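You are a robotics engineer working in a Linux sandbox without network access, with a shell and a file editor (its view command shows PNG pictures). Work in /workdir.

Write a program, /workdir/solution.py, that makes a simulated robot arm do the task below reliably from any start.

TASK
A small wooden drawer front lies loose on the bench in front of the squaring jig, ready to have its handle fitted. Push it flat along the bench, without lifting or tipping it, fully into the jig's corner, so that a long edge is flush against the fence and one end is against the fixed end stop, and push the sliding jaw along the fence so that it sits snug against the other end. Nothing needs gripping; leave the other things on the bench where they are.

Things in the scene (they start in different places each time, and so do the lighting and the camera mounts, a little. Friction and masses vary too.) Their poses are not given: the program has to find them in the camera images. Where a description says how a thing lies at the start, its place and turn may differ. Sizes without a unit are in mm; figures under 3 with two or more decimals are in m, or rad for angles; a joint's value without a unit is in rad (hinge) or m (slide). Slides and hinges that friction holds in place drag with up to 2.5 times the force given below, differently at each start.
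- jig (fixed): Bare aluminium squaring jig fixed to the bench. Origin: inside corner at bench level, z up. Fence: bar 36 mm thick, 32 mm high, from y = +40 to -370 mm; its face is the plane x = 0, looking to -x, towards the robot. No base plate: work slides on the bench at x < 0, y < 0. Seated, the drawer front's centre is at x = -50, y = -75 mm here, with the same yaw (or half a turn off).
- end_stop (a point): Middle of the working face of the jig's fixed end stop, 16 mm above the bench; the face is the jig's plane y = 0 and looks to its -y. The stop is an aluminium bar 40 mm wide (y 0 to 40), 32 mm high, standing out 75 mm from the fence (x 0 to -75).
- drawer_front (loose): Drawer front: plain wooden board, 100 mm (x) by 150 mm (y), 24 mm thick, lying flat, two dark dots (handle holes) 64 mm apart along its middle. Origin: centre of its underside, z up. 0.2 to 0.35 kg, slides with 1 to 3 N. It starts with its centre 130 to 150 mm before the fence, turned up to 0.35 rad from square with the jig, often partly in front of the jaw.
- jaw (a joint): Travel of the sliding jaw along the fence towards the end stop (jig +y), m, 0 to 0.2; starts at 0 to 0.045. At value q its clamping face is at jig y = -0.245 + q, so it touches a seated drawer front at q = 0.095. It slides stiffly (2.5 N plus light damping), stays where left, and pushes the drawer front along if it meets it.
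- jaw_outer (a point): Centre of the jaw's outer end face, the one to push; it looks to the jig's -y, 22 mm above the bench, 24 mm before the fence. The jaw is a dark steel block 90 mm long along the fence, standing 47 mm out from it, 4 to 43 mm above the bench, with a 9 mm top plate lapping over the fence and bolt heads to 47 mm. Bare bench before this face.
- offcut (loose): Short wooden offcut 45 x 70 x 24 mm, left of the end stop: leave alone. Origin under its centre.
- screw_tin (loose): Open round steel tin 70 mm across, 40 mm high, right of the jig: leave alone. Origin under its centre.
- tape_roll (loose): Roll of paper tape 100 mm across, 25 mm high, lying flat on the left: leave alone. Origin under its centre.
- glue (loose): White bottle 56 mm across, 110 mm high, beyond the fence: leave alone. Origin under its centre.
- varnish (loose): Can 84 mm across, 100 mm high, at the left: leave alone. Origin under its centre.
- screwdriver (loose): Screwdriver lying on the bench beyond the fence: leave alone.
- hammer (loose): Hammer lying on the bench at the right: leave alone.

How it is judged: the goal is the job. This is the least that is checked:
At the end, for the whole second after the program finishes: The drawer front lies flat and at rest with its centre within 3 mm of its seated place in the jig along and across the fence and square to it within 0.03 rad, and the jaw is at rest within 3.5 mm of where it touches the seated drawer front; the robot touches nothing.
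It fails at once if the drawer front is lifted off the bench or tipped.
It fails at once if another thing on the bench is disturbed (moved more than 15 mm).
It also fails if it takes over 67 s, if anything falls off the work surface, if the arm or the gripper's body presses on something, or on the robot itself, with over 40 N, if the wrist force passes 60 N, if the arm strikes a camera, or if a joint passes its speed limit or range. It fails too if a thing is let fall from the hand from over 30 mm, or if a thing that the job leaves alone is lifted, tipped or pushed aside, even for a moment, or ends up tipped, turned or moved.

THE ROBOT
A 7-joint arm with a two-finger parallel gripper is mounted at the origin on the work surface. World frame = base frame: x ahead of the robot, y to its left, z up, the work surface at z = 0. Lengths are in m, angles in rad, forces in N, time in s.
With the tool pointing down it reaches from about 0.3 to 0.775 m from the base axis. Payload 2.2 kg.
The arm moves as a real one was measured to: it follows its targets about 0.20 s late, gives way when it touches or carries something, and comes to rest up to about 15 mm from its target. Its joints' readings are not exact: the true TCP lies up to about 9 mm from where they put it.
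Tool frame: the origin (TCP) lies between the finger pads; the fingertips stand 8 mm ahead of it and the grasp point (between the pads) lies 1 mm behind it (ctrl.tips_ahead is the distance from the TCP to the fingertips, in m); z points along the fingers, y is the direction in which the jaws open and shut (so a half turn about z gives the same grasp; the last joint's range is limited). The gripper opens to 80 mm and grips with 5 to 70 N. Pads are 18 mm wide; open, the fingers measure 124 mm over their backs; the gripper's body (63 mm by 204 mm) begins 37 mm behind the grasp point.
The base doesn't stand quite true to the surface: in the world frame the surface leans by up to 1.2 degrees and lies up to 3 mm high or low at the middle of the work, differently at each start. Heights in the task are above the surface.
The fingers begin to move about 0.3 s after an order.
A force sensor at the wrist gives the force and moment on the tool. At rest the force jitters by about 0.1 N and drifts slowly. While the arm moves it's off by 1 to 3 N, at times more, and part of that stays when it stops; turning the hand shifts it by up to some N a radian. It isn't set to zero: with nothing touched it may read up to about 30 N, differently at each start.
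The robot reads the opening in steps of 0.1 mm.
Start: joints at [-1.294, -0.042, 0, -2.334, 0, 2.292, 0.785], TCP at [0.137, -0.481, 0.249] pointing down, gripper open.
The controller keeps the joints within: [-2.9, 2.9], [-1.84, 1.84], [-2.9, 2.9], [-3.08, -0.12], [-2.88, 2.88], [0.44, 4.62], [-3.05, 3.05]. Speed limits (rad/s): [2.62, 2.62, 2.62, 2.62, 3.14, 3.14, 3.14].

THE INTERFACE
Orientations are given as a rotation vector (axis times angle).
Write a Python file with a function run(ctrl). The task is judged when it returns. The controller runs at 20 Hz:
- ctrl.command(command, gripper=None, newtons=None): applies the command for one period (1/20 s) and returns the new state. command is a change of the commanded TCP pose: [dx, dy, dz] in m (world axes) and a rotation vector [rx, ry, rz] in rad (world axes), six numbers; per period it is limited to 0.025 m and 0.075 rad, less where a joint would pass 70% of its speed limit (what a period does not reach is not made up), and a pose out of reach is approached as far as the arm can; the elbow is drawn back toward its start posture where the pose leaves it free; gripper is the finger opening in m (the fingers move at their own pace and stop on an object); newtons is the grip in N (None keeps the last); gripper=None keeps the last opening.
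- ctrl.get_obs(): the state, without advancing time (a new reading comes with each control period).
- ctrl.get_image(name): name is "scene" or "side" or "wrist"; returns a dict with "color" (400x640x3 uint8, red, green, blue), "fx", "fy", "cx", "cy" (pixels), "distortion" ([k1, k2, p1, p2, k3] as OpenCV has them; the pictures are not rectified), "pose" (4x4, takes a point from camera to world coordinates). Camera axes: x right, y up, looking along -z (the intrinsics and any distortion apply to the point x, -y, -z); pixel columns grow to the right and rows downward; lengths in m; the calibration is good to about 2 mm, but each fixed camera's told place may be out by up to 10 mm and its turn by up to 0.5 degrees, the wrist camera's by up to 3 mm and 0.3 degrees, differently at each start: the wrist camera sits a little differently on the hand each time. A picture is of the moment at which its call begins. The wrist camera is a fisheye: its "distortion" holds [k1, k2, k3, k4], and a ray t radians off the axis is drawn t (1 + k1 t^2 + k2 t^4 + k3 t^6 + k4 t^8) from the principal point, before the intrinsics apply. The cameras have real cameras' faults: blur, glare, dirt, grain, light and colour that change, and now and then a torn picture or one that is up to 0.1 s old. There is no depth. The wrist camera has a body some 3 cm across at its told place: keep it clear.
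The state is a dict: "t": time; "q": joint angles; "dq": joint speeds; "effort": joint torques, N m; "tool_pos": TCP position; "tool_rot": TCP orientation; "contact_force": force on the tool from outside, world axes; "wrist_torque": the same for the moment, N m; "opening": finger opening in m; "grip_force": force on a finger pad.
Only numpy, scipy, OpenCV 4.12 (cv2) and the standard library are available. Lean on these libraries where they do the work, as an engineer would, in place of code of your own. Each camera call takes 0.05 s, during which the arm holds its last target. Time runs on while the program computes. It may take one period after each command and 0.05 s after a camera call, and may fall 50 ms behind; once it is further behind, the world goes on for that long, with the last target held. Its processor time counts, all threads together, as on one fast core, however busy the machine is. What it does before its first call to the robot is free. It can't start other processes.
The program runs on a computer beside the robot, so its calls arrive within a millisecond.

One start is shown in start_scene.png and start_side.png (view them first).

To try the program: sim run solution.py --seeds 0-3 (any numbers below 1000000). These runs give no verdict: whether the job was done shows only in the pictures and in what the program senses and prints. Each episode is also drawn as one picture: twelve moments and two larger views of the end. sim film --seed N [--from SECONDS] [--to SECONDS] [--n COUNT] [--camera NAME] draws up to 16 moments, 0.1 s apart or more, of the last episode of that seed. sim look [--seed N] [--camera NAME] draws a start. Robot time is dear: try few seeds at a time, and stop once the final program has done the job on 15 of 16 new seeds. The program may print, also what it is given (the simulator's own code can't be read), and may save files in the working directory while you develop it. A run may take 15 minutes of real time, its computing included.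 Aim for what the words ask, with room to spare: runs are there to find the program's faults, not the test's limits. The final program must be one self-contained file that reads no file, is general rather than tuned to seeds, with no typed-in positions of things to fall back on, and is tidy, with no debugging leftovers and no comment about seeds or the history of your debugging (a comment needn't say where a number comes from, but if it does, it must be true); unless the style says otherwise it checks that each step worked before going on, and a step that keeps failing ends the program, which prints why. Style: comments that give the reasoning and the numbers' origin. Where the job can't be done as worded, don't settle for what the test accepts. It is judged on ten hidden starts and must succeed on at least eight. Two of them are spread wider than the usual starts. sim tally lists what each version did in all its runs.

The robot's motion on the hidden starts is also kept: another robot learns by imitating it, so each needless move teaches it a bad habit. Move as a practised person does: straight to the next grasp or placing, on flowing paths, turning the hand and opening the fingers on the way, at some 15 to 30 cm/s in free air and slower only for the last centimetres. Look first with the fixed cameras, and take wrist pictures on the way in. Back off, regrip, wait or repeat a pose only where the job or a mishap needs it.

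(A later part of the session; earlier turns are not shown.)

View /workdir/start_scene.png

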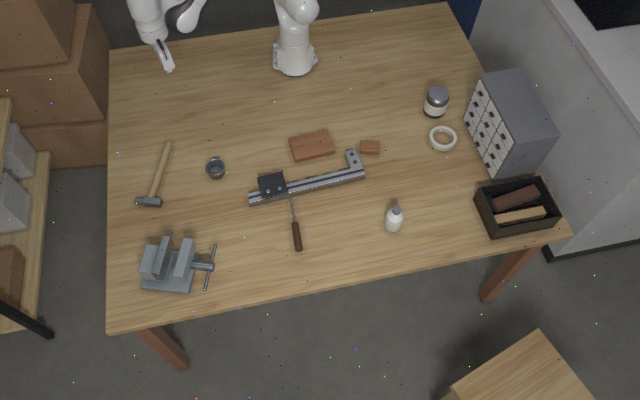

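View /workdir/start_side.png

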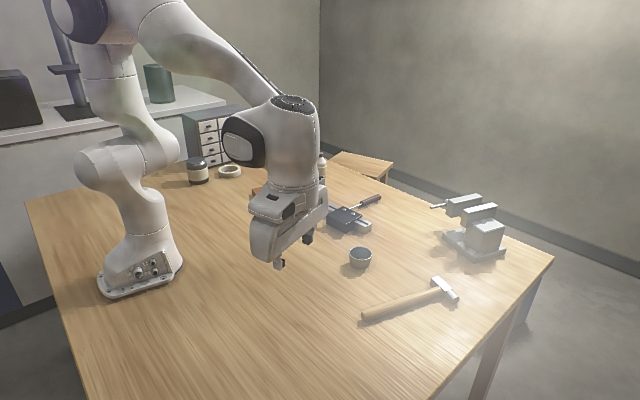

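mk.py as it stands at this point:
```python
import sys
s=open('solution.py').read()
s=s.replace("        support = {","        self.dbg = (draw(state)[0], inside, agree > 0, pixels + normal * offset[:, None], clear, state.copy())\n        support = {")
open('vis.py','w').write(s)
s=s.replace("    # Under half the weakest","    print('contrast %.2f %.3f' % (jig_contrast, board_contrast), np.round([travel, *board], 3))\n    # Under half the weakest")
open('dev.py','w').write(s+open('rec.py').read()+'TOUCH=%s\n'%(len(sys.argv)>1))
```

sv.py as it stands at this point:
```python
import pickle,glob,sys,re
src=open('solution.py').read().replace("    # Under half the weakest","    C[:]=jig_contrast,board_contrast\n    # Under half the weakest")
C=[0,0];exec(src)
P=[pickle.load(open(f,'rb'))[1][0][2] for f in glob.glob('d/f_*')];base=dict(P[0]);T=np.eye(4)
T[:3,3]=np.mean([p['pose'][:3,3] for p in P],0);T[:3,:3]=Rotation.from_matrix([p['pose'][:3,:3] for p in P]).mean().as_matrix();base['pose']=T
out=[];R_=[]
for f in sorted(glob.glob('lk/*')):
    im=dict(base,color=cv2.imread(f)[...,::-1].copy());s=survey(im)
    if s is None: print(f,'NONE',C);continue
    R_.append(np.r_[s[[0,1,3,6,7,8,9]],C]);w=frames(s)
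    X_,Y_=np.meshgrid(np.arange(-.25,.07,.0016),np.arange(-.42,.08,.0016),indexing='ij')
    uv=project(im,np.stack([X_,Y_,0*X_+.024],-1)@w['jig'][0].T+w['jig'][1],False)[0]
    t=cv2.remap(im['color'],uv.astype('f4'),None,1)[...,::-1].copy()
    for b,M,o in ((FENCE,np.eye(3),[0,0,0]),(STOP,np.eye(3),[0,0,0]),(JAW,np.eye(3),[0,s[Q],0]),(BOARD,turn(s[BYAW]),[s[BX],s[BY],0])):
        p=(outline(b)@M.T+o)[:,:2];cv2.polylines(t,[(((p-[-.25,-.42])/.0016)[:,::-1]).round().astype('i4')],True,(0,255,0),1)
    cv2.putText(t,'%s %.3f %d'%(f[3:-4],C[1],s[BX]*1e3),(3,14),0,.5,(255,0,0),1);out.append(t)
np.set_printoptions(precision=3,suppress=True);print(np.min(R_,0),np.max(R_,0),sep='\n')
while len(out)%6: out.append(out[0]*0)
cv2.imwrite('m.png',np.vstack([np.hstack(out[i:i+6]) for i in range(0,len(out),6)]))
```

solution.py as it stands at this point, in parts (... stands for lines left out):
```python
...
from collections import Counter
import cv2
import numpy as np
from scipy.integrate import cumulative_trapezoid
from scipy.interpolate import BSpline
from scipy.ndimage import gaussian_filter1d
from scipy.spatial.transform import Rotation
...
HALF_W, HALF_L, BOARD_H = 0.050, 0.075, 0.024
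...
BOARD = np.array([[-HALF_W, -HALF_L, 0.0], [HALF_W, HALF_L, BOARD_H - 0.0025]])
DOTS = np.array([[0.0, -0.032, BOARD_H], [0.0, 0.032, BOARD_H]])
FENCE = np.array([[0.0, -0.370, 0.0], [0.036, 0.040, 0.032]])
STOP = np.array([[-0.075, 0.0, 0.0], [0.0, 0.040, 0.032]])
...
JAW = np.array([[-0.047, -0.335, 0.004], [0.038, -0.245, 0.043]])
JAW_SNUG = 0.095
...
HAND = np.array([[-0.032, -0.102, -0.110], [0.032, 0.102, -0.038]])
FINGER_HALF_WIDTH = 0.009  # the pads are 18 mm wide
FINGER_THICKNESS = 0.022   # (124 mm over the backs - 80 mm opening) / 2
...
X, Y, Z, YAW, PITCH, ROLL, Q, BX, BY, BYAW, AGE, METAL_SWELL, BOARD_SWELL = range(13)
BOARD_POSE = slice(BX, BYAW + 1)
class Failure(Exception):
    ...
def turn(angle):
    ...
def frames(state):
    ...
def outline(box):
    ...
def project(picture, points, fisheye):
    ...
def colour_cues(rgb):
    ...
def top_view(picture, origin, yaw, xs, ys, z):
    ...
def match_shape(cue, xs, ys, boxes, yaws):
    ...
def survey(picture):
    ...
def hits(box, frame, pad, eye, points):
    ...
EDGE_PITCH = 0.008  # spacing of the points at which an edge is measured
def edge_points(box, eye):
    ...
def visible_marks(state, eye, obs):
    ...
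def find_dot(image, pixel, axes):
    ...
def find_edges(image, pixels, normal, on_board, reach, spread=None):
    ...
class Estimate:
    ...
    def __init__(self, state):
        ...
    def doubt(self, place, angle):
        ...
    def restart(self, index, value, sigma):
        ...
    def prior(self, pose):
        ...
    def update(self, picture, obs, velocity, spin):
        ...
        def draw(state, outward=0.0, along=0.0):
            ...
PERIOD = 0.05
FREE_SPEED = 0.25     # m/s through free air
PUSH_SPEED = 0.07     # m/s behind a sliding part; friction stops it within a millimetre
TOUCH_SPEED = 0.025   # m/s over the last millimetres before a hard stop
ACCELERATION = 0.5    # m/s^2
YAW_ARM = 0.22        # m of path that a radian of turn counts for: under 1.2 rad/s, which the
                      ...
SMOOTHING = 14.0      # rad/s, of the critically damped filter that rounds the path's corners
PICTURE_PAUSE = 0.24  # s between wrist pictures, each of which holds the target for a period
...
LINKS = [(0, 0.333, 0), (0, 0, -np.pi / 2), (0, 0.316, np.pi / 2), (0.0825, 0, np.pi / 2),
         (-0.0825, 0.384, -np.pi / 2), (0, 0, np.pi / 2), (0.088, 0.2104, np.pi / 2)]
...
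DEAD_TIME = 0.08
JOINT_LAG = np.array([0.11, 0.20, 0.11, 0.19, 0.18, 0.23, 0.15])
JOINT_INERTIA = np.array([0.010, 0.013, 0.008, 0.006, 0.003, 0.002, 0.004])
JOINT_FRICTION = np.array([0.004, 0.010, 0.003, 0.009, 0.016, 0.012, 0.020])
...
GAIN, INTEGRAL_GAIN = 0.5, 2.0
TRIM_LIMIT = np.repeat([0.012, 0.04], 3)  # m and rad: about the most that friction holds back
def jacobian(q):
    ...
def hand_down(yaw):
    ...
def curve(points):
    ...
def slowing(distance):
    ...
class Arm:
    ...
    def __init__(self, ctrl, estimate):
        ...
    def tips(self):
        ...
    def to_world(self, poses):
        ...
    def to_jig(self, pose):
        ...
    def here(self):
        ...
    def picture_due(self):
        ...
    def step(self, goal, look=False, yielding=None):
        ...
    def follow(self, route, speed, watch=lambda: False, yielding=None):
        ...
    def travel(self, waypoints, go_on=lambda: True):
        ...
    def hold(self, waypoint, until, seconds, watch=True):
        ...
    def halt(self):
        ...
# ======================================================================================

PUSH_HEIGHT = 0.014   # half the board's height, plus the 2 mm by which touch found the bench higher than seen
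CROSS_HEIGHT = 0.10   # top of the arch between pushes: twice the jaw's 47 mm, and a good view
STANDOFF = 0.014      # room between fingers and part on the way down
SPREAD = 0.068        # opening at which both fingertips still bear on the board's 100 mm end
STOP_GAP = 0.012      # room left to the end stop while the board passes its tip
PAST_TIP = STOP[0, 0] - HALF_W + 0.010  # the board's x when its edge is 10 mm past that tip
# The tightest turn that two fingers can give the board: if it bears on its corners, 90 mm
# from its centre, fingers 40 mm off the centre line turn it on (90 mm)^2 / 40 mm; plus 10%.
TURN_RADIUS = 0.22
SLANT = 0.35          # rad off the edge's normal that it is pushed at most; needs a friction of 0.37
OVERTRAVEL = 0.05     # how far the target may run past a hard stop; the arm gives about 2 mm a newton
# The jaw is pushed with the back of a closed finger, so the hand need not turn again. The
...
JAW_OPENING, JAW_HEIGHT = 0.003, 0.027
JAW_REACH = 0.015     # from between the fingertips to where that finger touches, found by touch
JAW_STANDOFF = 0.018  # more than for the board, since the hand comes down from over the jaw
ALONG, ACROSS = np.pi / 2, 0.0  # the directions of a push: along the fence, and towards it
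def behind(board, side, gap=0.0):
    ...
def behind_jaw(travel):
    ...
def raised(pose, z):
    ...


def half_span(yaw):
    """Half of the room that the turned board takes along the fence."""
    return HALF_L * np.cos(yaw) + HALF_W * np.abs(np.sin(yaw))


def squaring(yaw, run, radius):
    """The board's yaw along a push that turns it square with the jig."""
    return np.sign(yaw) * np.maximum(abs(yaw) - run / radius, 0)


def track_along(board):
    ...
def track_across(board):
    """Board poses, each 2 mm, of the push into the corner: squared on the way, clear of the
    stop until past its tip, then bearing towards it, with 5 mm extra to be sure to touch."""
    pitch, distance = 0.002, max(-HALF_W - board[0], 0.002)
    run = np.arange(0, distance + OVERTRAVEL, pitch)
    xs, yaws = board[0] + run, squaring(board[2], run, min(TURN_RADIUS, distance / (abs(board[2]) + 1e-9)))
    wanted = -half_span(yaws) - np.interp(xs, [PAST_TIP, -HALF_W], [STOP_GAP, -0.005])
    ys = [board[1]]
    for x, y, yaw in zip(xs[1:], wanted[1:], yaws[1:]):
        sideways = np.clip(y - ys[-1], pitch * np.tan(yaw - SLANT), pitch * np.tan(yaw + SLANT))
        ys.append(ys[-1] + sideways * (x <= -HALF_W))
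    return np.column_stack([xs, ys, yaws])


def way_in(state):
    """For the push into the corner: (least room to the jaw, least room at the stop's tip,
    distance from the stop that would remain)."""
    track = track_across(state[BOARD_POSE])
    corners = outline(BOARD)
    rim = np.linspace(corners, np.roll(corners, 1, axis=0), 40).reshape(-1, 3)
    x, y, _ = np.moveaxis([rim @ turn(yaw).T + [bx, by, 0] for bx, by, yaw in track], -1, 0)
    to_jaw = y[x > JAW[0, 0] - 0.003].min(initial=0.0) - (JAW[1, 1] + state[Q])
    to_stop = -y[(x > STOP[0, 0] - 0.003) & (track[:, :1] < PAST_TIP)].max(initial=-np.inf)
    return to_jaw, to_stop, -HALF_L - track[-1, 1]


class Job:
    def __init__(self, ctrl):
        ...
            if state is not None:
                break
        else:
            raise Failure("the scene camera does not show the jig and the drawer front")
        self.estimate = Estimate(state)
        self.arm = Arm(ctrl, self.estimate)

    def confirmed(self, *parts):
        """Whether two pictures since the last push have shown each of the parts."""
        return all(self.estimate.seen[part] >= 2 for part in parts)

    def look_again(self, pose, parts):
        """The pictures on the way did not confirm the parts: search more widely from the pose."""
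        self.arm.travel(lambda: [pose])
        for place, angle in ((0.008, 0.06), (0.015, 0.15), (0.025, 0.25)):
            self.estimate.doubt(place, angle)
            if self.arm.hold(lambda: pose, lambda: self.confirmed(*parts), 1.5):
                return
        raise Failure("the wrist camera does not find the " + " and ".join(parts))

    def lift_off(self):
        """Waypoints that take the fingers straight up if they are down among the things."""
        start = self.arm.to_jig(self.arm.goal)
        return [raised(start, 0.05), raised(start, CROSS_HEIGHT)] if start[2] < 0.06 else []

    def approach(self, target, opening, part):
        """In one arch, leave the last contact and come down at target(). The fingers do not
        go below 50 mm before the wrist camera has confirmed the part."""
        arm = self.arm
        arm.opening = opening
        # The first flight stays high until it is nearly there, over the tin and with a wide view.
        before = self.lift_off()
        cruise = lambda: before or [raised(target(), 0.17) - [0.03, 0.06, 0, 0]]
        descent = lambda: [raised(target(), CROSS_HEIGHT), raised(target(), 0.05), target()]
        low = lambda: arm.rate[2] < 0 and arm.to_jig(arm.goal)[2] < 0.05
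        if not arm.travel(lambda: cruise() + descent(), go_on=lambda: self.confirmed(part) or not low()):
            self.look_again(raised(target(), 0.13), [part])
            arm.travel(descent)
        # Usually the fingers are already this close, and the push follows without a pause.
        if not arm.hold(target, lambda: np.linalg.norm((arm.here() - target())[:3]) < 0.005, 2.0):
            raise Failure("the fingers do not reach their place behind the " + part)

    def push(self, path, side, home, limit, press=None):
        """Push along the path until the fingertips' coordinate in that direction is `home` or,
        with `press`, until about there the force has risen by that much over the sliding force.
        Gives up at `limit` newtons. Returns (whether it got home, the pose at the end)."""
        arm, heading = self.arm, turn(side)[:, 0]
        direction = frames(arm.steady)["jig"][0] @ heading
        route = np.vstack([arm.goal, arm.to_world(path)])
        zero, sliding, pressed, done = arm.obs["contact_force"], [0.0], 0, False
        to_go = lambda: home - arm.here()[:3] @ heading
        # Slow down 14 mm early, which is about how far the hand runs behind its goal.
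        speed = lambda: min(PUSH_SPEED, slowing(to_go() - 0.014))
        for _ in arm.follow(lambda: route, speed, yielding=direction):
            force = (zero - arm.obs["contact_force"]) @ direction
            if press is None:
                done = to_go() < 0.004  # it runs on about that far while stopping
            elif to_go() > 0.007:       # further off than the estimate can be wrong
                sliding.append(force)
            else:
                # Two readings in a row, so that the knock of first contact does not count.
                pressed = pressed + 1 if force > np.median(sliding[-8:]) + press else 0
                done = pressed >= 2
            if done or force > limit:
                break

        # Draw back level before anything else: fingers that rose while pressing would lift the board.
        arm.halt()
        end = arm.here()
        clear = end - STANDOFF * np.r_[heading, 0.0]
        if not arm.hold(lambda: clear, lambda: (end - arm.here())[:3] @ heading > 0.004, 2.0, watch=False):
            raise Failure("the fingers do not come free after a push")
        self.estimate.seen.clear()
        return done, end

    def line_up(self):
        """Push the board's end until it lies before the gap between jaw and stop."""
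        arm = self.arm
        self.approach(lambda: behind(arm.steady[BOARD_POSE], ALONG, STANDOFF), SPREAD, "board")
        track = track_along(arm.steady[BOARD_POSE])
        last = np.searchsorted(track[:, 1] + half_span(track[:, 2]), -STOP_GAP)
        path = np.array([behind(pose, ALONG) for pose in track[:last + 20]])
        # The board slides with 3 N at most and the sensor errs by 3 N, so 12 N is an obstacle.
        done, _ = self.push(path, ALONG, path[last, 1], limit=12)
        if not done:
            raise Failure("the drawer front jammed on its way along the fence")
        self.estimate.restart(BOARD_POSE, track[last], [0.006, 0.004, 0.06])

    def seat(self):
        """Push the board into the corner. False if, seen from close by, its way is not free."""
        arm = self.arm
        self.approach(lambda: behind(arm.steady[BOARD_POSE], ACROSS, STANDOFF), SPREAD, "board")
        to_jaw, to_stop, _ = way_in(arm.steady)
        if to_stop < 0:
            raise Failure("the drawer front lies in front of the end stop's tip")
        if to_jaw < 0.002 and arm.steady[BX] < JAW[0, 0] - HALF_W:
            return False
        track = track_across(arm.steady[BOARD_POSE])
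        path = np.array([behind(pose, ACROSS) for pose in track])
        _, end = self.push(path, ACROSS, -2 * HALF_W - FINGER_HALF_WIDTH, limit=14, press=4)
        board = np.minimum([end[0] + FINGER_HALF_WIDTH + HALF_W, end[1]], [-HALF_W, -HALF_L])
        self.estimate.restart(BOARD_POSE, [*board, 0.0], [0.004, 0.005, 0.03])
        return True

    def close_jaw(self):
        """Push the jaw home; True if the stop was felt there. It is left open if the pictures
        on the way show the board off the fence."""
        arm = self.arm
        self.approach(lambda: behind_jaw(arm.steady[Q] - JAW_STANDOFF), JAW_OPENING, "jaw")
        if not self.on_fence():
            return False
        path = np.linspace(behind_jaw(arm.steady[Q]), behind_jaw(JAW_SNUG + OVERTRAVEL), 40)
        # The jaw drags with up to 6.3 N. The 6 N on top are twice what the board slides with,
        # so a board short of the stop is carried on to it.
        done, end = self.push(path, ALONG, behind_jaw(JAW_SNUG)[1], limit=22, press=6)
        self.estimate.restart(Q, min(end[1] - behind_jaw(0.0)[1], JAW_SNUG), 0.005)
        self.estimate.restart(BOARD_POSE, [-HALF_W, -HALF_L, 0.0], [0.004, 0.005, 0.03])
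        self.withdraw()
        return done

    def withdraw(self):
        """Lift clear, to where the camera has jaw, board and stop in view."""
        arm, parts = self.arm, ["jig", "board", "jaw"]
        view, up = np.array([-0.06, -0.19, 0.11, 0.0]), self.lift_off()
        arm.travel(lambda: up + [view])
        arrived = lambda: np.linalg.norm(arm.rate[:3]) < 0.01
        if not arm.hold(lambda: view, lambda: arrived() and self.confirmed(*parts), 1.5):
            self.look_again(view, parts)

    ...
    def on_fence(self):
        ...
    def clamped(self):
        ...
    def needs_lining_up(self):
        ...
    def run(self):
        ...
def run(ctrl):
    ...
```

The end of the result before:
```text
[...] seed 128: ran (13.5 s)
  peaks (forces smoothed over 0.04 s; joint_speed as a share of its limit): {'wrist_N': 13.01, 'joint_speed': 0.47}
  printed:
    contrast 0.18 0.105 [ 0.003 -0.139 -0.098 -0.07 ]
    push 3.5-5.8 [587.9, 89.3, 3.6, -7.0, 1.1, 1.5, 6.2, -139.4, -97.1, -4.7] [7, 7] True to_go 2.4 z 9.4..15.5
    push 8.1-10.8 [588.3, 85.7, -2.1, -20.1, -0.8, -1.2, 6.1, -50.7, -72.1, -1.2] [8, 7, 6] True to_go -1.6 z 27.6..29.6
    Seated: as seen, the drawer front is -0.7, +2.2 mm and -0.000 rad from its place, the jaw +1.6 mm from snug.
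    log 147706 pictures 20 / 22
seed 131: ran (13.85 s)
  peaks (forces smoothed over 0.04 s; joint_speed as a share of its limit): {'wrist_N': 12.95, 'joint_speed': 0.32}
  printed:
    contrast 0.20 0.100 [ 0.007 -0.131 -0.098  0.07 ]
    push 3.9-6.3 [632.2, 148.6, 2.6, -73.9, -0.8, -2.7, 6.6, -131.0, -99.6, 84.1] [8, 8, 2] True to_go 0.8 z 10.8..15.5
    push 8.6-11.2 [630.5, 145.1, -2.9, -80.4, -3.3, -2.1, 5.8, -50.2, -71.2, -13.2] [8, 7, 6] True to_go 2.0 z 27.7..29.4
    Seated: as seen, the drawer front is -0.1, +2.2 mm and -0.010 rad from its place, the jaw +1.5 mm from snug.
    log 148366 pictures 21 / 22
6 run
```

```bash
cd /workdir; python3 - <<'E'
s=open('solution.py').read()
s=s.replace("def approach(self, target, opening, part):","def approach(self, target, opening, parts):")
s=s.replace("wrist camera has confirmed the part.","wrist camera has confirmed the parts.")
s=s.replace("self.confirmed(part) or not low()","self.confirmed(*parts) or not low()").replace("raised(target(), 0.13), [part])","raised(target(), 0.13), parts)")
s=s.replace('behind the " + part)','behind the " + parts[0])').replace('SPREAD, "board")','SPREAD, ["board", "jig"])').replace('JAW_OPENING, "jaw")','JAW_OPENING, ["jaw", "board"])')
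s=s.replace('''"""Push the board into the corner. False if, seen from close by, its way is not free."""''','''"""Push the board into the corner; True if the fence was felt. It is not pushed if,
        seen from close by, the jaw is in its way."""''')
s=s.replace("        _, end = self.push(path, ACROSS","        # It slides with 3 N at most; 4 N more is the fence, and too little to bend the arm much.\n        done, end = self.push(path, ACROSS")
s=s.replace('''[*board, 0.0], [0.004, 0.005, 0.03])
        return True''','''[*board, 0.0], [0.004, 0.005, 0.03])
        return done''')
s=s.replace("    def confirmed(self, *parts):","    def confirmed(self, parts):").replace("confirmed(*parts)","confirmed(parts)")
open('solution.py','w').write(s)
E
python3 mk.py; cat dev.py > fault.py; cat >> fault.py <<'E'
_u2 = Estimate.update
def _blind(self, picture, obs, v, w):
    if obs['t'] > 5.2: _u2(self, picture, obs, v, w)
Estimate.update = _blind
_p2 = Job.push; _N = []
def _short(self, path, side, home, limit, press=None):
    if press and press not in _N:
        _N.append(press); print('FAULT'); return _p2(self, path, side, home - .008, limit, None)
    return _p2(self, path, side, home, limit, press)
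Job.push = _short
E
sim run fault.py --seeds 9 | grep -v drawn
cat >> sv.py <<'E'
for f,r in zip(sorted(glob.glob('lk/*')),R_):
    w=way_in(np.r_[np.zeros(6),r[3:7]])
    if w[0]>=.01 and w[2]<=-.002: print(f,r[3:7],np.array(w))
E
python3 sv.py
```

```text
seed 9: ran (30.95 s)
  peaks (forces smoothed over 0.04 s; joint_speed as a share of its limit): {'wrist_N': 10.53, 'joint_speed': 0.44}
  printed:
    contrast 0.22 0.064 [ 0.014 -0.151 -0.125 -0.315]
    LOOK AGAIN 3.7 (array([-0.18158596, -0.21837749,  0.13      ,  1.25579633]), ['board', 'jig'])
    push 7.0-8.7 [659.6, 134.1, 1.6, -81.8, -4.2, -16.1, 9.7, -143.8, -125.9, -306.6] [6, 2, 6] True to_go 3.9 z 14.5..17.1
    FAULT
    push 11.3-13.4 [656.4, 134.3, 4.4, -85.7, -0.9, -8.5, 11.8, -133.7, -96.0, -154.6] [9, 9, 3] True to_go 3.9 z 10.7..16.7
    push 18.1-19.3 [656.6, 134.4, 3.3, -88.1, -1.9, -10.3, 12.6, -58.4, -76.2, -1.3] [14, 11, 9] True to_go -0.5 z 11.2..16.0
    FAULT
    push 21.6-23.6 [655.9, 131.4, -3.3, -87.4, -4.9, -10.7, 12.3, -49.9, -74.0, -5.0] [7, 5, 5] True to_go 3.0 z 28.0..29.7
    push 26.6-28.2 [657.3, 132.0, -3.0, -89.1, -4.6, -20.7, 88.7, -49.9, -74.8, -5.3] [10, 6, 6] True to_go -1.4 z 28.9..30.0
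    Seated: as seen, the drawer front is -0.4, +1.2 mm and -0.006 rad from its place, the jaw +0.2 mm from snug.
    log 147374 pictures 51 / 55
1 run
[ 0.546 -0.02  -0.15   0.003 -0.155 -0.191 -0.315  0.101  0.023]
[ 0.71   0.306  0.09   0.046 -0.127 -0.093  0.35   0.226  0.139]
lk/102.png [ 0.036 -0.137 -0.098  0.35 ] [ 0.051  0.042 -0.004]
lk/103.png [ 0.04  -0.139 -0.093 -0.245] [ 0.04   0.023 -0.003]
lk/112.png [ 0.003 -0.148 -0.103 -0.175] [ 0.078  0.021 -0.003]
lk/114.png [ 0.036 -0.143 -0.108  0.28 ] [ 0.05   0.012 -0.005]
lk/122.png [ 0.037 -0.139 -0.11   0.28 ] [ 0.049  0.02  -0.005]
lk/123.png [ 0.009 -0.134 -0.099  0.175] [ 0.077  0.012 -0.005]
lk/128.png [ 0.004 -0.139 -0.096 -0.07 ] [ 0.083  0.013 -0.005]
lk/129.png [ 0.033 -0.129 -0.113  0.315] [ 0.048  0.048 -0.004]
lk/131.png [ 0.01  -0.127 -0.096  0.07 ] [ 0.075  0.015 -0.005]
lk/136.png [ 0.038 -0.137 -0.095 -0.245] [ 0.041  0.023 -0.003]
lk/139.png [ 0.045 -0.145 -0.111  0.245] [ 0.039  0.014 -0.005]
lk/144.png [ 0.017 -0.147 -0.095 -0.035] [ 0.07   0.012 -0.005]
```

```bash
cd /workdir; python3 - <<'E'
s=open('solution.py').read()
s=s.replace("def push(self, path, side, home, limit, press=None):","def push(self, path, side, home, limit, press=None, drag=0.0):")
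s=s.replace('''risen by that much over the sliding force.
        Gives up at''','''risen by that much over the sliding force,
        which is taken as `drag` at least. Gives up at''')
s=s.replace("force > np.median(sliding[-8:]) + press","force > max(np.median(sliding[-8:]), drag) + press")
s=s.replace("limit=22, press=6)","limit=22, press=6, drag=6.3)")
s=s.replace("Gives up at `limit` newtons. Returns (whether it got home, the pose at the end).","Gives up at `limit` newtons. Returns whether it got\n        home, and the pose at the end.")
s=s.replace("PAST_TIP = STOP[0, 0] - HALF_W + 0.010  # the board's x when its edge is 10 mm past that tip","PAST_TIP = STOP[0, 0] + 0.010  # x at which a corner is safely past that tip")
s=s.replace("def squaring(",'''def corner_x(x, yaw):
    """How far towards the fence the board's corner that must pass the stop's tip has come."""
    return x + HALF_W * np.cos(yaw) - HALF_L * np.maximum(np.sin(yaw), 0)


def squaring(''')
s=s.replace("np.interp(xs, [PAST_TIP, -HALF_W], [STOP_GAP","np.interp(corner_x(xs, yaws), [PAST_TIP, 0.0], [STOP_GAP")
s=s.replace("    to_stop = -y[(x > STOP[0, 0] - 0.003) & (track[:, :1] < PAST_TIP)]","    entering = corner_x(track[:, :1], track[:, 2:]) < PAST_TIP\n    to_stop = -y[entering & (x > STOP[0, 0] - 0.003)]")
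open('solution.py','w').write(s)
s=open('rec.py').read().replace("home, limit, press=None):","home, limit, press=None, drag=0.):").replace("home, limit, press)","home, limit, press, drag)");open('rec.py','w').write(s)
E
python3 mk.py; python3 sv.py | tail -12; sim run dev.py --seeds 102,129 | grep -v drawn; sed -n '/^# The job/,$p' solution.py; awk 'length>120' solution.py
```

```text
lk/102.png [ 0.036 -0.137 -0.098  0.35 ] [ 0.048  0.012 -0.002]
lk/103.png [ 0.04  -0.139 -0.093 -0.245] [ 0.04   0.023 -0.003]
lk/112.png [ 0.003 -0.148 -0.103 -0.175] [ 0.078  0.021 -0.003]
lk/114.png [ 0.036 -0.143 -0.108  0.28 ] [ 0.048  0.012 -0.005]
lk/122.png [ 0.037 -0.139 -0.11   0.28 ] [ 0.047  0.012 -0.004]
lk/123.png [ 0.009 -0.134 -0.099  0.175] [ 0.076  0.012 -0.005]
lk/128.png [ 0.004 -0.139 -0.096 -0.07 ] [ 0.083  0.013 -0.005]
lk/129.png [ 0.033 -0.129 -0.113  0.315] [ 0.048  0.012 -0.002]
lk/131.png [ 0.01  -0.127 -0.096  0.07 ] [ 0.075  0.015 -0.005]
lk/136.png [ 0.038 -0.137 -0.095 -0.245] [ 0.041  0.023 -0.003]
lk/139.png [ 0.045 -0.145 -0.111  0.245] [ 0.039  0.012 -0.005]
lk/144.png [ 0.017 -0.147 -0.095 -0.035] [ 0.07   0.012 -0.005]
seed 102: ran (14.5 s)
  peaks (forces smoothed over 0.04 s; joint_speed as a share of its limit): {'wrist_N': 14.78, 'joint_speed': 0.3}
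  printed:
    contrast 0.21 0.098 [ 0.029 -0.139 -0.1    0.35 ]
    push 4.2-7.2 [669.8, 250.8, 3.6, -32.9, -8.2, 6.6, 33.8, -139.5, -98.9, 336.4] [5, 6, 3] True to_go -0.7 z 11.0..16.2
    push 9.3-11.8 [671.3, 247.3, -1.0, -42.7, -10.1, 9.0, 33.7, -50.2, -71.6, -4.8] [7, 5, 5] True to_go 0.8 z 30.2..30.6
    Seated: as seen, the drawer front is -0.2, +2.8 mm and -0.007 rad from its place, the jaw +2.1 mm from snug.
    log 147675 pictures 17 / 21
seed 129: ran (18.65 s)
  peaks (forces smoothed over 0.04 s; joint_speed as a share of its limit): {'wrist_N': 14.12, 'joint_speed': 0.42}
  printed:
    contrast 0.20 0.137 [ 0.03  -0.127 -0.112  0.28 ]
    push 4.5-5.8 [593.1, 16.6, 0.4, -39.7, -28.6, -12.3, 29.2, -133.3, -111.9, 261.3] [9, 7, 2] True to_go 3.9 z 10.4..16.3
    push 8.5-11.2 [590.1, 20.9, 5.3, -39.4, -24.1, 2.6, 31.4, -136.1, -99.3, 163.4] [9, 9, 5] True to_go -1.9 z 10.5..15.6
    push 13.4-15.9 [589.4, 19.0, -0.2, -42.2, -24.5, 1.9, 30.8, -50.4, -72.0, -8.1] [8, 6, 5] True to_go 0.9 z 27.8..29.7
    Seated: as seen, the drawer front is -0.2, +2.6 mm and -0.007 rad from its place, the jaw +1.9 mm from snug.
    log 145131 pictures 31 / 35
2 run
# The job. Poses from here on are in the jig frame.
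# ======================================================================================

PUSH_HEIGHT = 0.014   # half the board's height, plus the 2 mm by which touch found the bench higher than seen
CROSS_HEIGHT = 0.10   # top of the arch between pushes: twice the jaw's 47 mm, and a good view
STANDOFF = 0.014      # room between fingers and part on the way down
SPREAD = 0.068        # opening at which both fingertips still bear on the board's 100 mm end
STOP_GAP = 0.012      # room left to the end stop while the board passes its tip
PAST_TIP = STOP[0, 0] + 0.010  # x at which a corner is safely past that tip
# The tightest turn that two fingers can give the board: if it bears on its corners, 90 mm
# from its centre, fingers 40 mm off the centre line turn it on (90 mm)^2 / 40 mm; plus 10%.
TURN_RADIUS = 0.22
SLANT = 0.35          # rad off the edge's normal that it is pushed at most; needs a friction of 0.37
OVERTRAVEL = 0.05     # how far the target may run past a hard stop; the arm gives about 2 mm a newton
# The jaw is pushed with the back of a closed finger, so the hand need not turn again. The
# fingers widen above their tips, so these are held high, against the jaw's top 16 mm.
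JAW_OPENING, JAW_HEIGHT = 0.003, 0.027
JAW_REACH = 0.015     # from between the fingertips to where that finger touches, found by touch
JAW_STANDOFF = 0.018  # more than for the board, since the hand comes down from over the jaw
ALONG, ACROSS = np.pi / 2, 0.0  # the directions of a push: along the fence, and towards it


def behind(board, side, gap=0.0):
    """Hand pose with both fingers `gap` behind the board, to push it ALONG or ACROSS."""
    x, y, yaw = board
    back = (HALF_L if side == ALONG else HALF_W) + FINGER_HALF_WIDTH + gap
    return np.array([x - back * np.cos(yaw + side), y - back * np.sin(yaw + side), PUSH_HEIGHT, yaw + side])


def behind_jaw(travel):
    """Hand pose against the jaw's outer face, 18 mm clear of the fence."""
    return np.array([-0.027, JAW[0, 1] + travel - JAW_REACH, JAW_HEIGHT, 0.0])


def raised(pose, z):
    return np.array([pose[0], pose[1], z, pose[3]])


def half_span(yaw):
    """Half of the room that the turned board takes along the fence."""
    return HALF_L * np.cos(yaw) + HALF_W * np.abs(np.sin(yaw))


def corner_x(x, yaw):
    """How far towards the fence the board's corner that must pass the stop's tip has come."""
    return x + HALF_W * np.cos(yaw) - HALF_L * np.maximum(np.sin(yaw), 0)


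def squaring(yaw, run, radius):
    """The board's yaw along a push that turns it square with the jig."""
    return np.sign(yaw) * np.maximum(abs(yaw) - run / radius, 0)


def track_along(board):
    """Board poses, each 2 mm, of a push along the fence. It is steered like a cart."""
    run = np.arange(0, 0.30, 0.002)
    yaw = squaring(board[2], run, TURN_RADIUS)
    shift = cumulative_trapezoid([-np.sin(yaw), np.cos(yaw)], run, initial=0)
    return np.column_stack([shift.T + board[:2], yaw])


def track_across(board):
    """Board poses, each 2 mm, of the push into the corner: squared on the way, clear of the
    stop until past its tip, then bearing towards it, with 5 mm extra to be sure to touch."""
    pitch, distance = 0.002, max(-HALF_W - board[0], 0.002)
    run = np.arange(0, distance + OVERTRAVEL, pitch)
    xs, yaws = board[0] + run, squaring(board[2], run, min(TURN_RADIUS, distance / (abs(board[2]) + 1e-9)))
    wanted = -half_span(yaws) - np.interp(corner_x(xs, yaws), [PAST_TIP, 0.0], [STOP_GAP, -0.005])
    ys = [board[1]]
    for x, y, yaw in zip(xs[1:], wanted[1:], yaws[1:]):
        sideways = np.clip(y - ys[-1], pitch * np.tan(yaw - SLANT), pitch * np.tan(yaw + SLANT))
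        ys.append(ys[-1] + sideways * (x <= -HALF_W))
    return np.column_stack([xs, ys, yaws])


def way_in(state):
    """For the push into the corner: (least room to the jaw, least room at the stop's tip,
    distance from the stop that would remain)."""
    track = track_across(state[BOARD_POSE])
    corners = outline(BOARD)
    rim = np.linspace(corners, np.roll(corners, 1, axis=0), 40).reshape(-1, 3)
    x, y, _ = np.moveaxis([rim @ turn(yaw).T + [bx, by, 0] for bx, by, yaw in track], -1, 0)
    to_jaw = y[x > JAW[0, 0] - 0.003].min(initial=0.0) - (JAW[1, 1] + state[Q])
    entering = corner_x(track[:, :1], track[:, 2:]) < PAST_TIP
    to_stop = -y[entering & (x > STOP[0, 0] - 0.003)].max(initial=-np.inf)
    return to_jaw, to_stop, -HALF_L - track[-1, 1]


class Job:
    def __init__(self, ctrl):
        for _ in range(5):  # a picture may be spoilt
            state = survey(ctrl.get_image("scene"))
            if state is not None:
                break
        else:
            raise Failure("the scene camera does not show the jig and the drawer front")
        self.estimate = Estimate(state)
        self.arm = Arm(ctrl, self.estimate)

    def confirmed(self, parts):
        """Whether two pictures since the last push have shown each of the parts."""
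        return all(self.estimate.seen[part] >= 2 for part in parts)

    def look_again(self, pose, parts):
        """The pictures on the way did not confirm the parts: search more widely from the pose."""
        self.arm.travel(lambda: [pose])
        for place, angle in ((0.008, 0.06), (0.015, 0.15), (0.025, 0.25)):
            self.estimate.doubt(place, angle)
            if self.arm.hold(lambda: pose, lambda: self.confirmed(parts), 1.5):
                return
        raise Failure("the wrist camera does not find the " + " and ".join(parts))

    def lift_off(self):
        """Waypoints that take the fingers straight up if they are down among the things."""
        start = self.arm.to_jig(self.arm.goal)
        return [raised(start, 0.05), raised(start, CROSS_HEIGHT)] if start[2] < 0.06 else []

    def approach(self, target, opening, parts):
        """In one arch, leave the last contact and come down at target(). The fingers do not
        go below 50 mm before the wrist camera has confirmed the parts."""
        arm = self.arm
        arm.opening = opening
        # The first flight stays high until it is nearly there, over the tin and with a wide view.
        before = self.lift_off()
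        cruise = lambda: before or [raised(target(), 0.17) - [0.03, 0.06, 0, 0]]
        descent = lambda: [raised(target(), CROSS_HEIGHT), raised(target(), 0.05), target()]
        low = lambda: arm.rate[2] < 0 and arm.to_jig(arm.goal)[2] < 0.05
        if not arm.travel(lambda: cruise() + descent(), go_on=lambda: self.confirmed(parts) or not low()):
            self.look_again(raised(target(), 0.13), parts)
            arm.travel(descent)
        # Usually the fingers are already this close, and the push follows without a pause.
        if not arm.hold(target, lambda: np.linalg.norm((arm.here() - target())[:3]) < 0.005, 2.0):
            raise Failure("the fingers do not reach their place behind the " + parts[0])

    def push(self, path, side, home, limit, press=None, drag=0.0):
        """Push along the path until the fingertips' coordinate in that direction is `home` or,
        with `press`, until about there the force has risen by that much over the sliding force,
        which is taken as `drag` at least. Gives up at `limit` newtons. Returns whether it got
        home, and the pose at the end."""
        arm, heading = self.arm, turn(side)[:, 0]
        direction = frames(arm.steady)["jig"][0] @ heading
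        route = np.vstack([arm.goal, arm.to_world(path)])
        zero, sliding, pressed, done = arm.obs["contact_force"], [0.0], 0, False
        to_go = lambda: home - arm.here()[:3] @ heading
        # Slow down 14 mm early, which is about how far the hand runs behind its goal.
        speed = lambda: min(PUSH_SPEED, slowing(to_go() - 0.014))
        for _ in arm.follow(lambda: route, speed, yielding=direction):
            force = (zero - arm.obs["contact_force"]) @ direction
            if press is None:
                done = to_go() < 0.004  # it runs on about that far while stopping
            elif to_go() > 0.007:       # further off than the estimate can be wrong
                sliding.append(force)
            else:
                # Two readings in a row, so that the knock of first contact does not count.
                pressed = pressed + 1 if force > max(np.median(sliding[-8:]), drag) + press else 0
                done = pressed >= 2
            if done or force > limit:
                break

        # Draw back level before anything else: fingers that rose while pressing would lift the board.
        arm.halt()
        end = arm.here()
        clear = end - STANDOFF * np.r_[heading, 0.0]
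        if not arm.hold(lambda: clear, lambda: (end - arm.here())[:3] @ heading > 0.004, 2.0, watch=False):
            raise Failure("the fingers do not come free after a push")
        self.estimate.seen.clear()
        return done, end

    def line_up(self):
        """Push the board's end until it lies before the gap between jaw and stop."""
        arm = self.arm
        self.approach(lambda: behind(arm.steady[BOARD_POSE], ALONG, STANDOFF), SPREAD, ["board", "jig"])
        track = track_along(arm.steady[BOARD_POSE])
        last = np.searchsorted(track[:, 1] + half_span(track[:, 2]), -STOP_GAP)
        path = np.array([behind(pose, ALONG) for pose in track[:last + 20]])
        # The board slides with 3 N at most and the sensor errs by 3 N, so 12 N is an obstacle.
        done, _ = self.push(path, ALONG, path[last, 1], limit=12)
        if not done:
            raise Failure("the drawer front jammed on its way along the fence")
        self.estimate.restart(BOARD_POSE, track[last], [0.006, 0.004, 0.06])

    def seat(self):
        """Push the board into the corner; True if the fence was felt. It is not pushed if,
        seen from close by, the jaw is in its way."""
        arm = self.arm
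        self.approach(lambda: behind(arm.steady[BOARD_POSE], ACROSS, STANDOFF), SPREAD, ["board", "jig"])
        to_jaw, to_stop, _ = way_in(arm.steady)
        if to_stop < 0:
            raise Failure("the drawer front lies in front of the end stop's tip")
        if to_jaw < 0.002 and arm.steady[BX] < JAW[0, 0] - HALF_W:
            return False
        track = track_across(arm.steady[BOARD_POSE])
        path = np.array([behind(pose, ACROSS) for pose in track])
        # It slides with 3 N at most; 4 N more is the fence, and too little to bend the arm much.
        done, end = self.push(path, ACROSS, -2 * HALF_W - FINGER_HALF_WIDTH, limit=14, press=4)
        board = np.minimum([end[0] + FINGER_HALF_WIDTH + HALF_W, end[1]], [-HALF_W, -HALF_L])
        self.estimate.restart(BOARD_POSE, [*board, 0.0], [0.004, 0.005, 0.03])
        return done

    def close_jaw(self):
        """Push the jaw home; True if the stop was felt there. It is left open if the pictures
        on the way show the board off the fence."""
        arm = self.arm
        self.approach(lambda: behind_jaw(arm.steady[Q] - JAW_STANDOFF), JAW_OPENING, ["jaw", "board"])
        if not self.on_fence():
            return False
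        path = np.linspace(behind_jaw(arm.steady[Q]), behind_jaw(JAW_SNUG + OVERTRAVEL), 40)
        # The jaw drags with up to 6.3 N. The 6 N on top are twice what the board slides with,
        # so a board short of the stop is carried on to it.
        done, end = self.push(path, ALONG, behind_jaw(JAW_SNUG)[1], limit=22, press=6, drag=6.3)
        self.estimate.restart(Q, min(end[1] - behind_jaw(0.0)[1], JAW_SNUG), 0.005)
        self.estimate.restart(BOARD_POSE, [-HALF_W, -HALF_L, 0.0], [0.004, 0.005, 0.03])
        self.withdraw()
        return done

    def withdraw(self):
        """Lift clear, to where the camera has jaw, board and stop in view."""
        arm, parts = self.arm, ["jig", "board", "jaw"]
        view, up = np.array([-0.06, -0.19, 0.11, 0.0]), self.lift_off()
        arm.travel(lambda: up + [view])
        arrived = lambda: np.linalg.norm(arm.rate[:3]) < 0.01
        if not arm.hold(lambda: view, lambda: arrived() and self.confirmed(parts), 1.5):
            self.look_again(view, parts)

    # The tolerances below lie between the pictures' error and the job's 3 mm, 0.03 rad and 3.5 mm.
    def on_fence(self):
        x, _, yaw = self.estimate.state[BOARD_POSE]
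        return x > -HALF_W - 0.0025 and abs(yaw) < 0.027

    def clamped(self):
        state = self.estimate.state
        return state[BY] > -HALF_L - 0.0025 and state[Q] > JAW_SNUG - 0.003

    def needs_lining_up(self):
        """Whether the board is still outside the gap and one push would not take it into the corner."""
        state = self.estimate.state
        to_jaw, _, short = way_in(state)
        return state[BX] < JAW[0, 0] - HALF_W and (to_jaw < 0.010 or short > -0.002)

    def run(self):
        """One pass normally does it. A step that the pictures show undone is done again."""
        for _ in range(3):  # a pass takes under 20 s of the 67 allowed
            if not self.on_fence():
                if self.needs_lining_up():
                    self.line_up()
                if not self.seat():
                    continue
            if self.close_jaw() and self.on_fence() and self.clamped():
                return
        raise Failure("after three passes the drawer front is still not seated and clamped")


def run(ctrl):
    job = None
    try:
        job = Job(ctrl)
        job.run()
    except Failure as reason:
        print("Stopped:", reason)
        if job is not None:  # do not leave the hand pressing on whatever stopped it
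            job.arm.halt()
            for _ in range(10):
                job.arm.step(job.arm.goal)
        return
    x, y, yaw = job.estimate.state[BOARD_POSE]
    print(f"Seated: as seen, the drawer front is {1000 * (x + HALF_W):+.1f}, {1000 * (y + HALF_L):+.1f} mm and "
          f"{yaw:+.3f} rad from its place, the jaw {1000 * (job.estimate.state[Q] - JAW_SNUG):+.1f} mm from snug.")
```

```bash
cd /workdir; python3 - <<'E'
s=open('solution.py').read()
s=s.replace("or short > -0.002)","or short > 0)")
a=s.index("    # The tolerances below");b=s.index("    def needs_lining_up")
s=s[:a]+'''    def misfit(self):
        """As seen, how far from home: (board across, board along, board's yaw, jaw). A board and
        jaw pressed home show about 2 mm further along the fence than they can be; that is taken off."""
        x, y, yaw = self.estimate.state[BOARD_POSE]
        return x + HALF_W, y + HALF_L - 0.002, yaw, self.estimate.state[Q] - JAW_SNUG - 0.002

    # The tolerances lie between the pictures' scatter and the job's 3 mm, 0.03 rad and 3.5 mm.
    def on_fence(self):
        across, _, yaw, _ = self.misfit()
        return across > -0.0025 and abs(yaw) < 0.027

    def clamped(self):
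        _, along, _, jaw = self.misfit()
        return along > -0.0025 and jaw > -0.003

'''+s[b:]
a=s.index("    x, y, yaw = job.estimate.state[BOARD_POSE]\n    print")
s=s[:a]+'''    across, along, yaw, jaw = job.misfit()
    print(f"Seated and clamped. As seen, the drawer front is {1000 * across:+.1f} mm across, {1000 * along:+.1f} mm "
          f"along and {yaw:+.3f} rad from its place, and the jaw {1000 * jaw:+.1f} mm from snug.")
'''
open('solution.py','w').write(s)
E
sim run solution.py --seeds 1000-1007
```

```text
seed 1000: ran (19.1 s)
  peaks (forces smoothed over 0.04 s; joint_speed as a share of its limit): {'wrist_N': 13.52, 'joint_speed': 0.43}
  printed:
    Seated and clamped. As seen, the drawer front is -0.6 mm across, +0.0 mm along and -0.005 rad from its place, and the jaw -1.0 mm from snug.
seed 1001: ran (13.7 s)
  peaks (forces smoothed over 0.04 s; joint_speed as a share of its limit): {'wrist_N': 14.48, 'joint_speed': 0.44}
  printed:
    Seated and clamped. As seen, the drawer front is -0.6 mm across, +1.2 mm along and -0.006 rad from its place, and the jaw +0.3 mm from snug.
seed 1002: ran (19.6 s)
  peaks (forces smoothed over 0.04 s; joint_speed as a share of its limit): {'wrist_N': 14.14, 'joint_speed': 0.45}
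  printed:
    Seated and clamped. As seen, the drawer front is -0.1 mm across, +0.3 mm along and -0.003 rad from its place, and the jaw -0.4 mm from snug.
seed 1003: ran (6.45 s)
  peaks (forces smoothed over 0.04 s; joint_speed as a share of its limit): {'wrist_N': 20.2, 'joint_speed': 0.25}
  printed:
    Stopped: the hand met something in free air
seed 1004: ran (19.1 s)
  peaks (forces smoothed over 0.04 s; joint_speed as a share of its limit): {'wrist_N': 14.47, 'joint_speed': 0.43}
  printed:
    Seated and clamped. As seen, the drawer front is -0.3 mm across, -0.0 mm along and -0.006 rad from its place, and the jaw -0.8 mm from snug.
seed 1005: ran (18.7 s)
  peaks (forces smoothed over 0.04 s; joint_speed as a share of its limit): {'wrist_N': 14.2, 'joint_speed': 0.46}
  printed:
    Seated and clamped. As seen, the drawer front is -0.1 mm across, +0.9 mm along and -0.004 rad from its place, and the jaw +0.3 mm from snug.
seed 1006: ran (18.7 s)
  peaks (forces smoothed over 0.04 s; joint_speed as a share of its limit): {'wrist_N': 13.12, 'joint_speed': 0.45}
  printed:
    Seated and clamped. As seen, the drawer front is -0.1 mm across, +0.9 mm along and -0.005 rad from its place, and the jaw +0.3 mm from snug.
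seed 1007: ran (18.3 s)
  peaks (forces smoothed over 0.04 s; joint_speed as a share of its limit): {'wrist_N': 14.15, 'joint_speed': 0.44}
  printed:
    Seated and clamped. As seen, the drawer front is -0.4 mm across, +0.7 mm along and +0.004 rad from its place, and the jaw -0.1 mm from snug.
seed 1000 drawn, picture: /workdir/pics/film_41_1000.png
seed 1001 drawn, picture: /workdir/pics/film_41_1001.png
seed 1002 drawn, picture: /workdir/pics/film_41_1002.png
seed 1003 drawn, picture: /workdir/pics/film_41_1003.png
seed 1004 drawn, picture: /workdir/pics/film_41_1004.png
seed 1005 drawn, picture: /workdir/pics/film_41_1005.png
seed 1006 drawn, picture: /workdir/pics/film_41_1006.png
seed 1007 drawn, picture: /workdir/pics/film_41_1007.png
8 run
```

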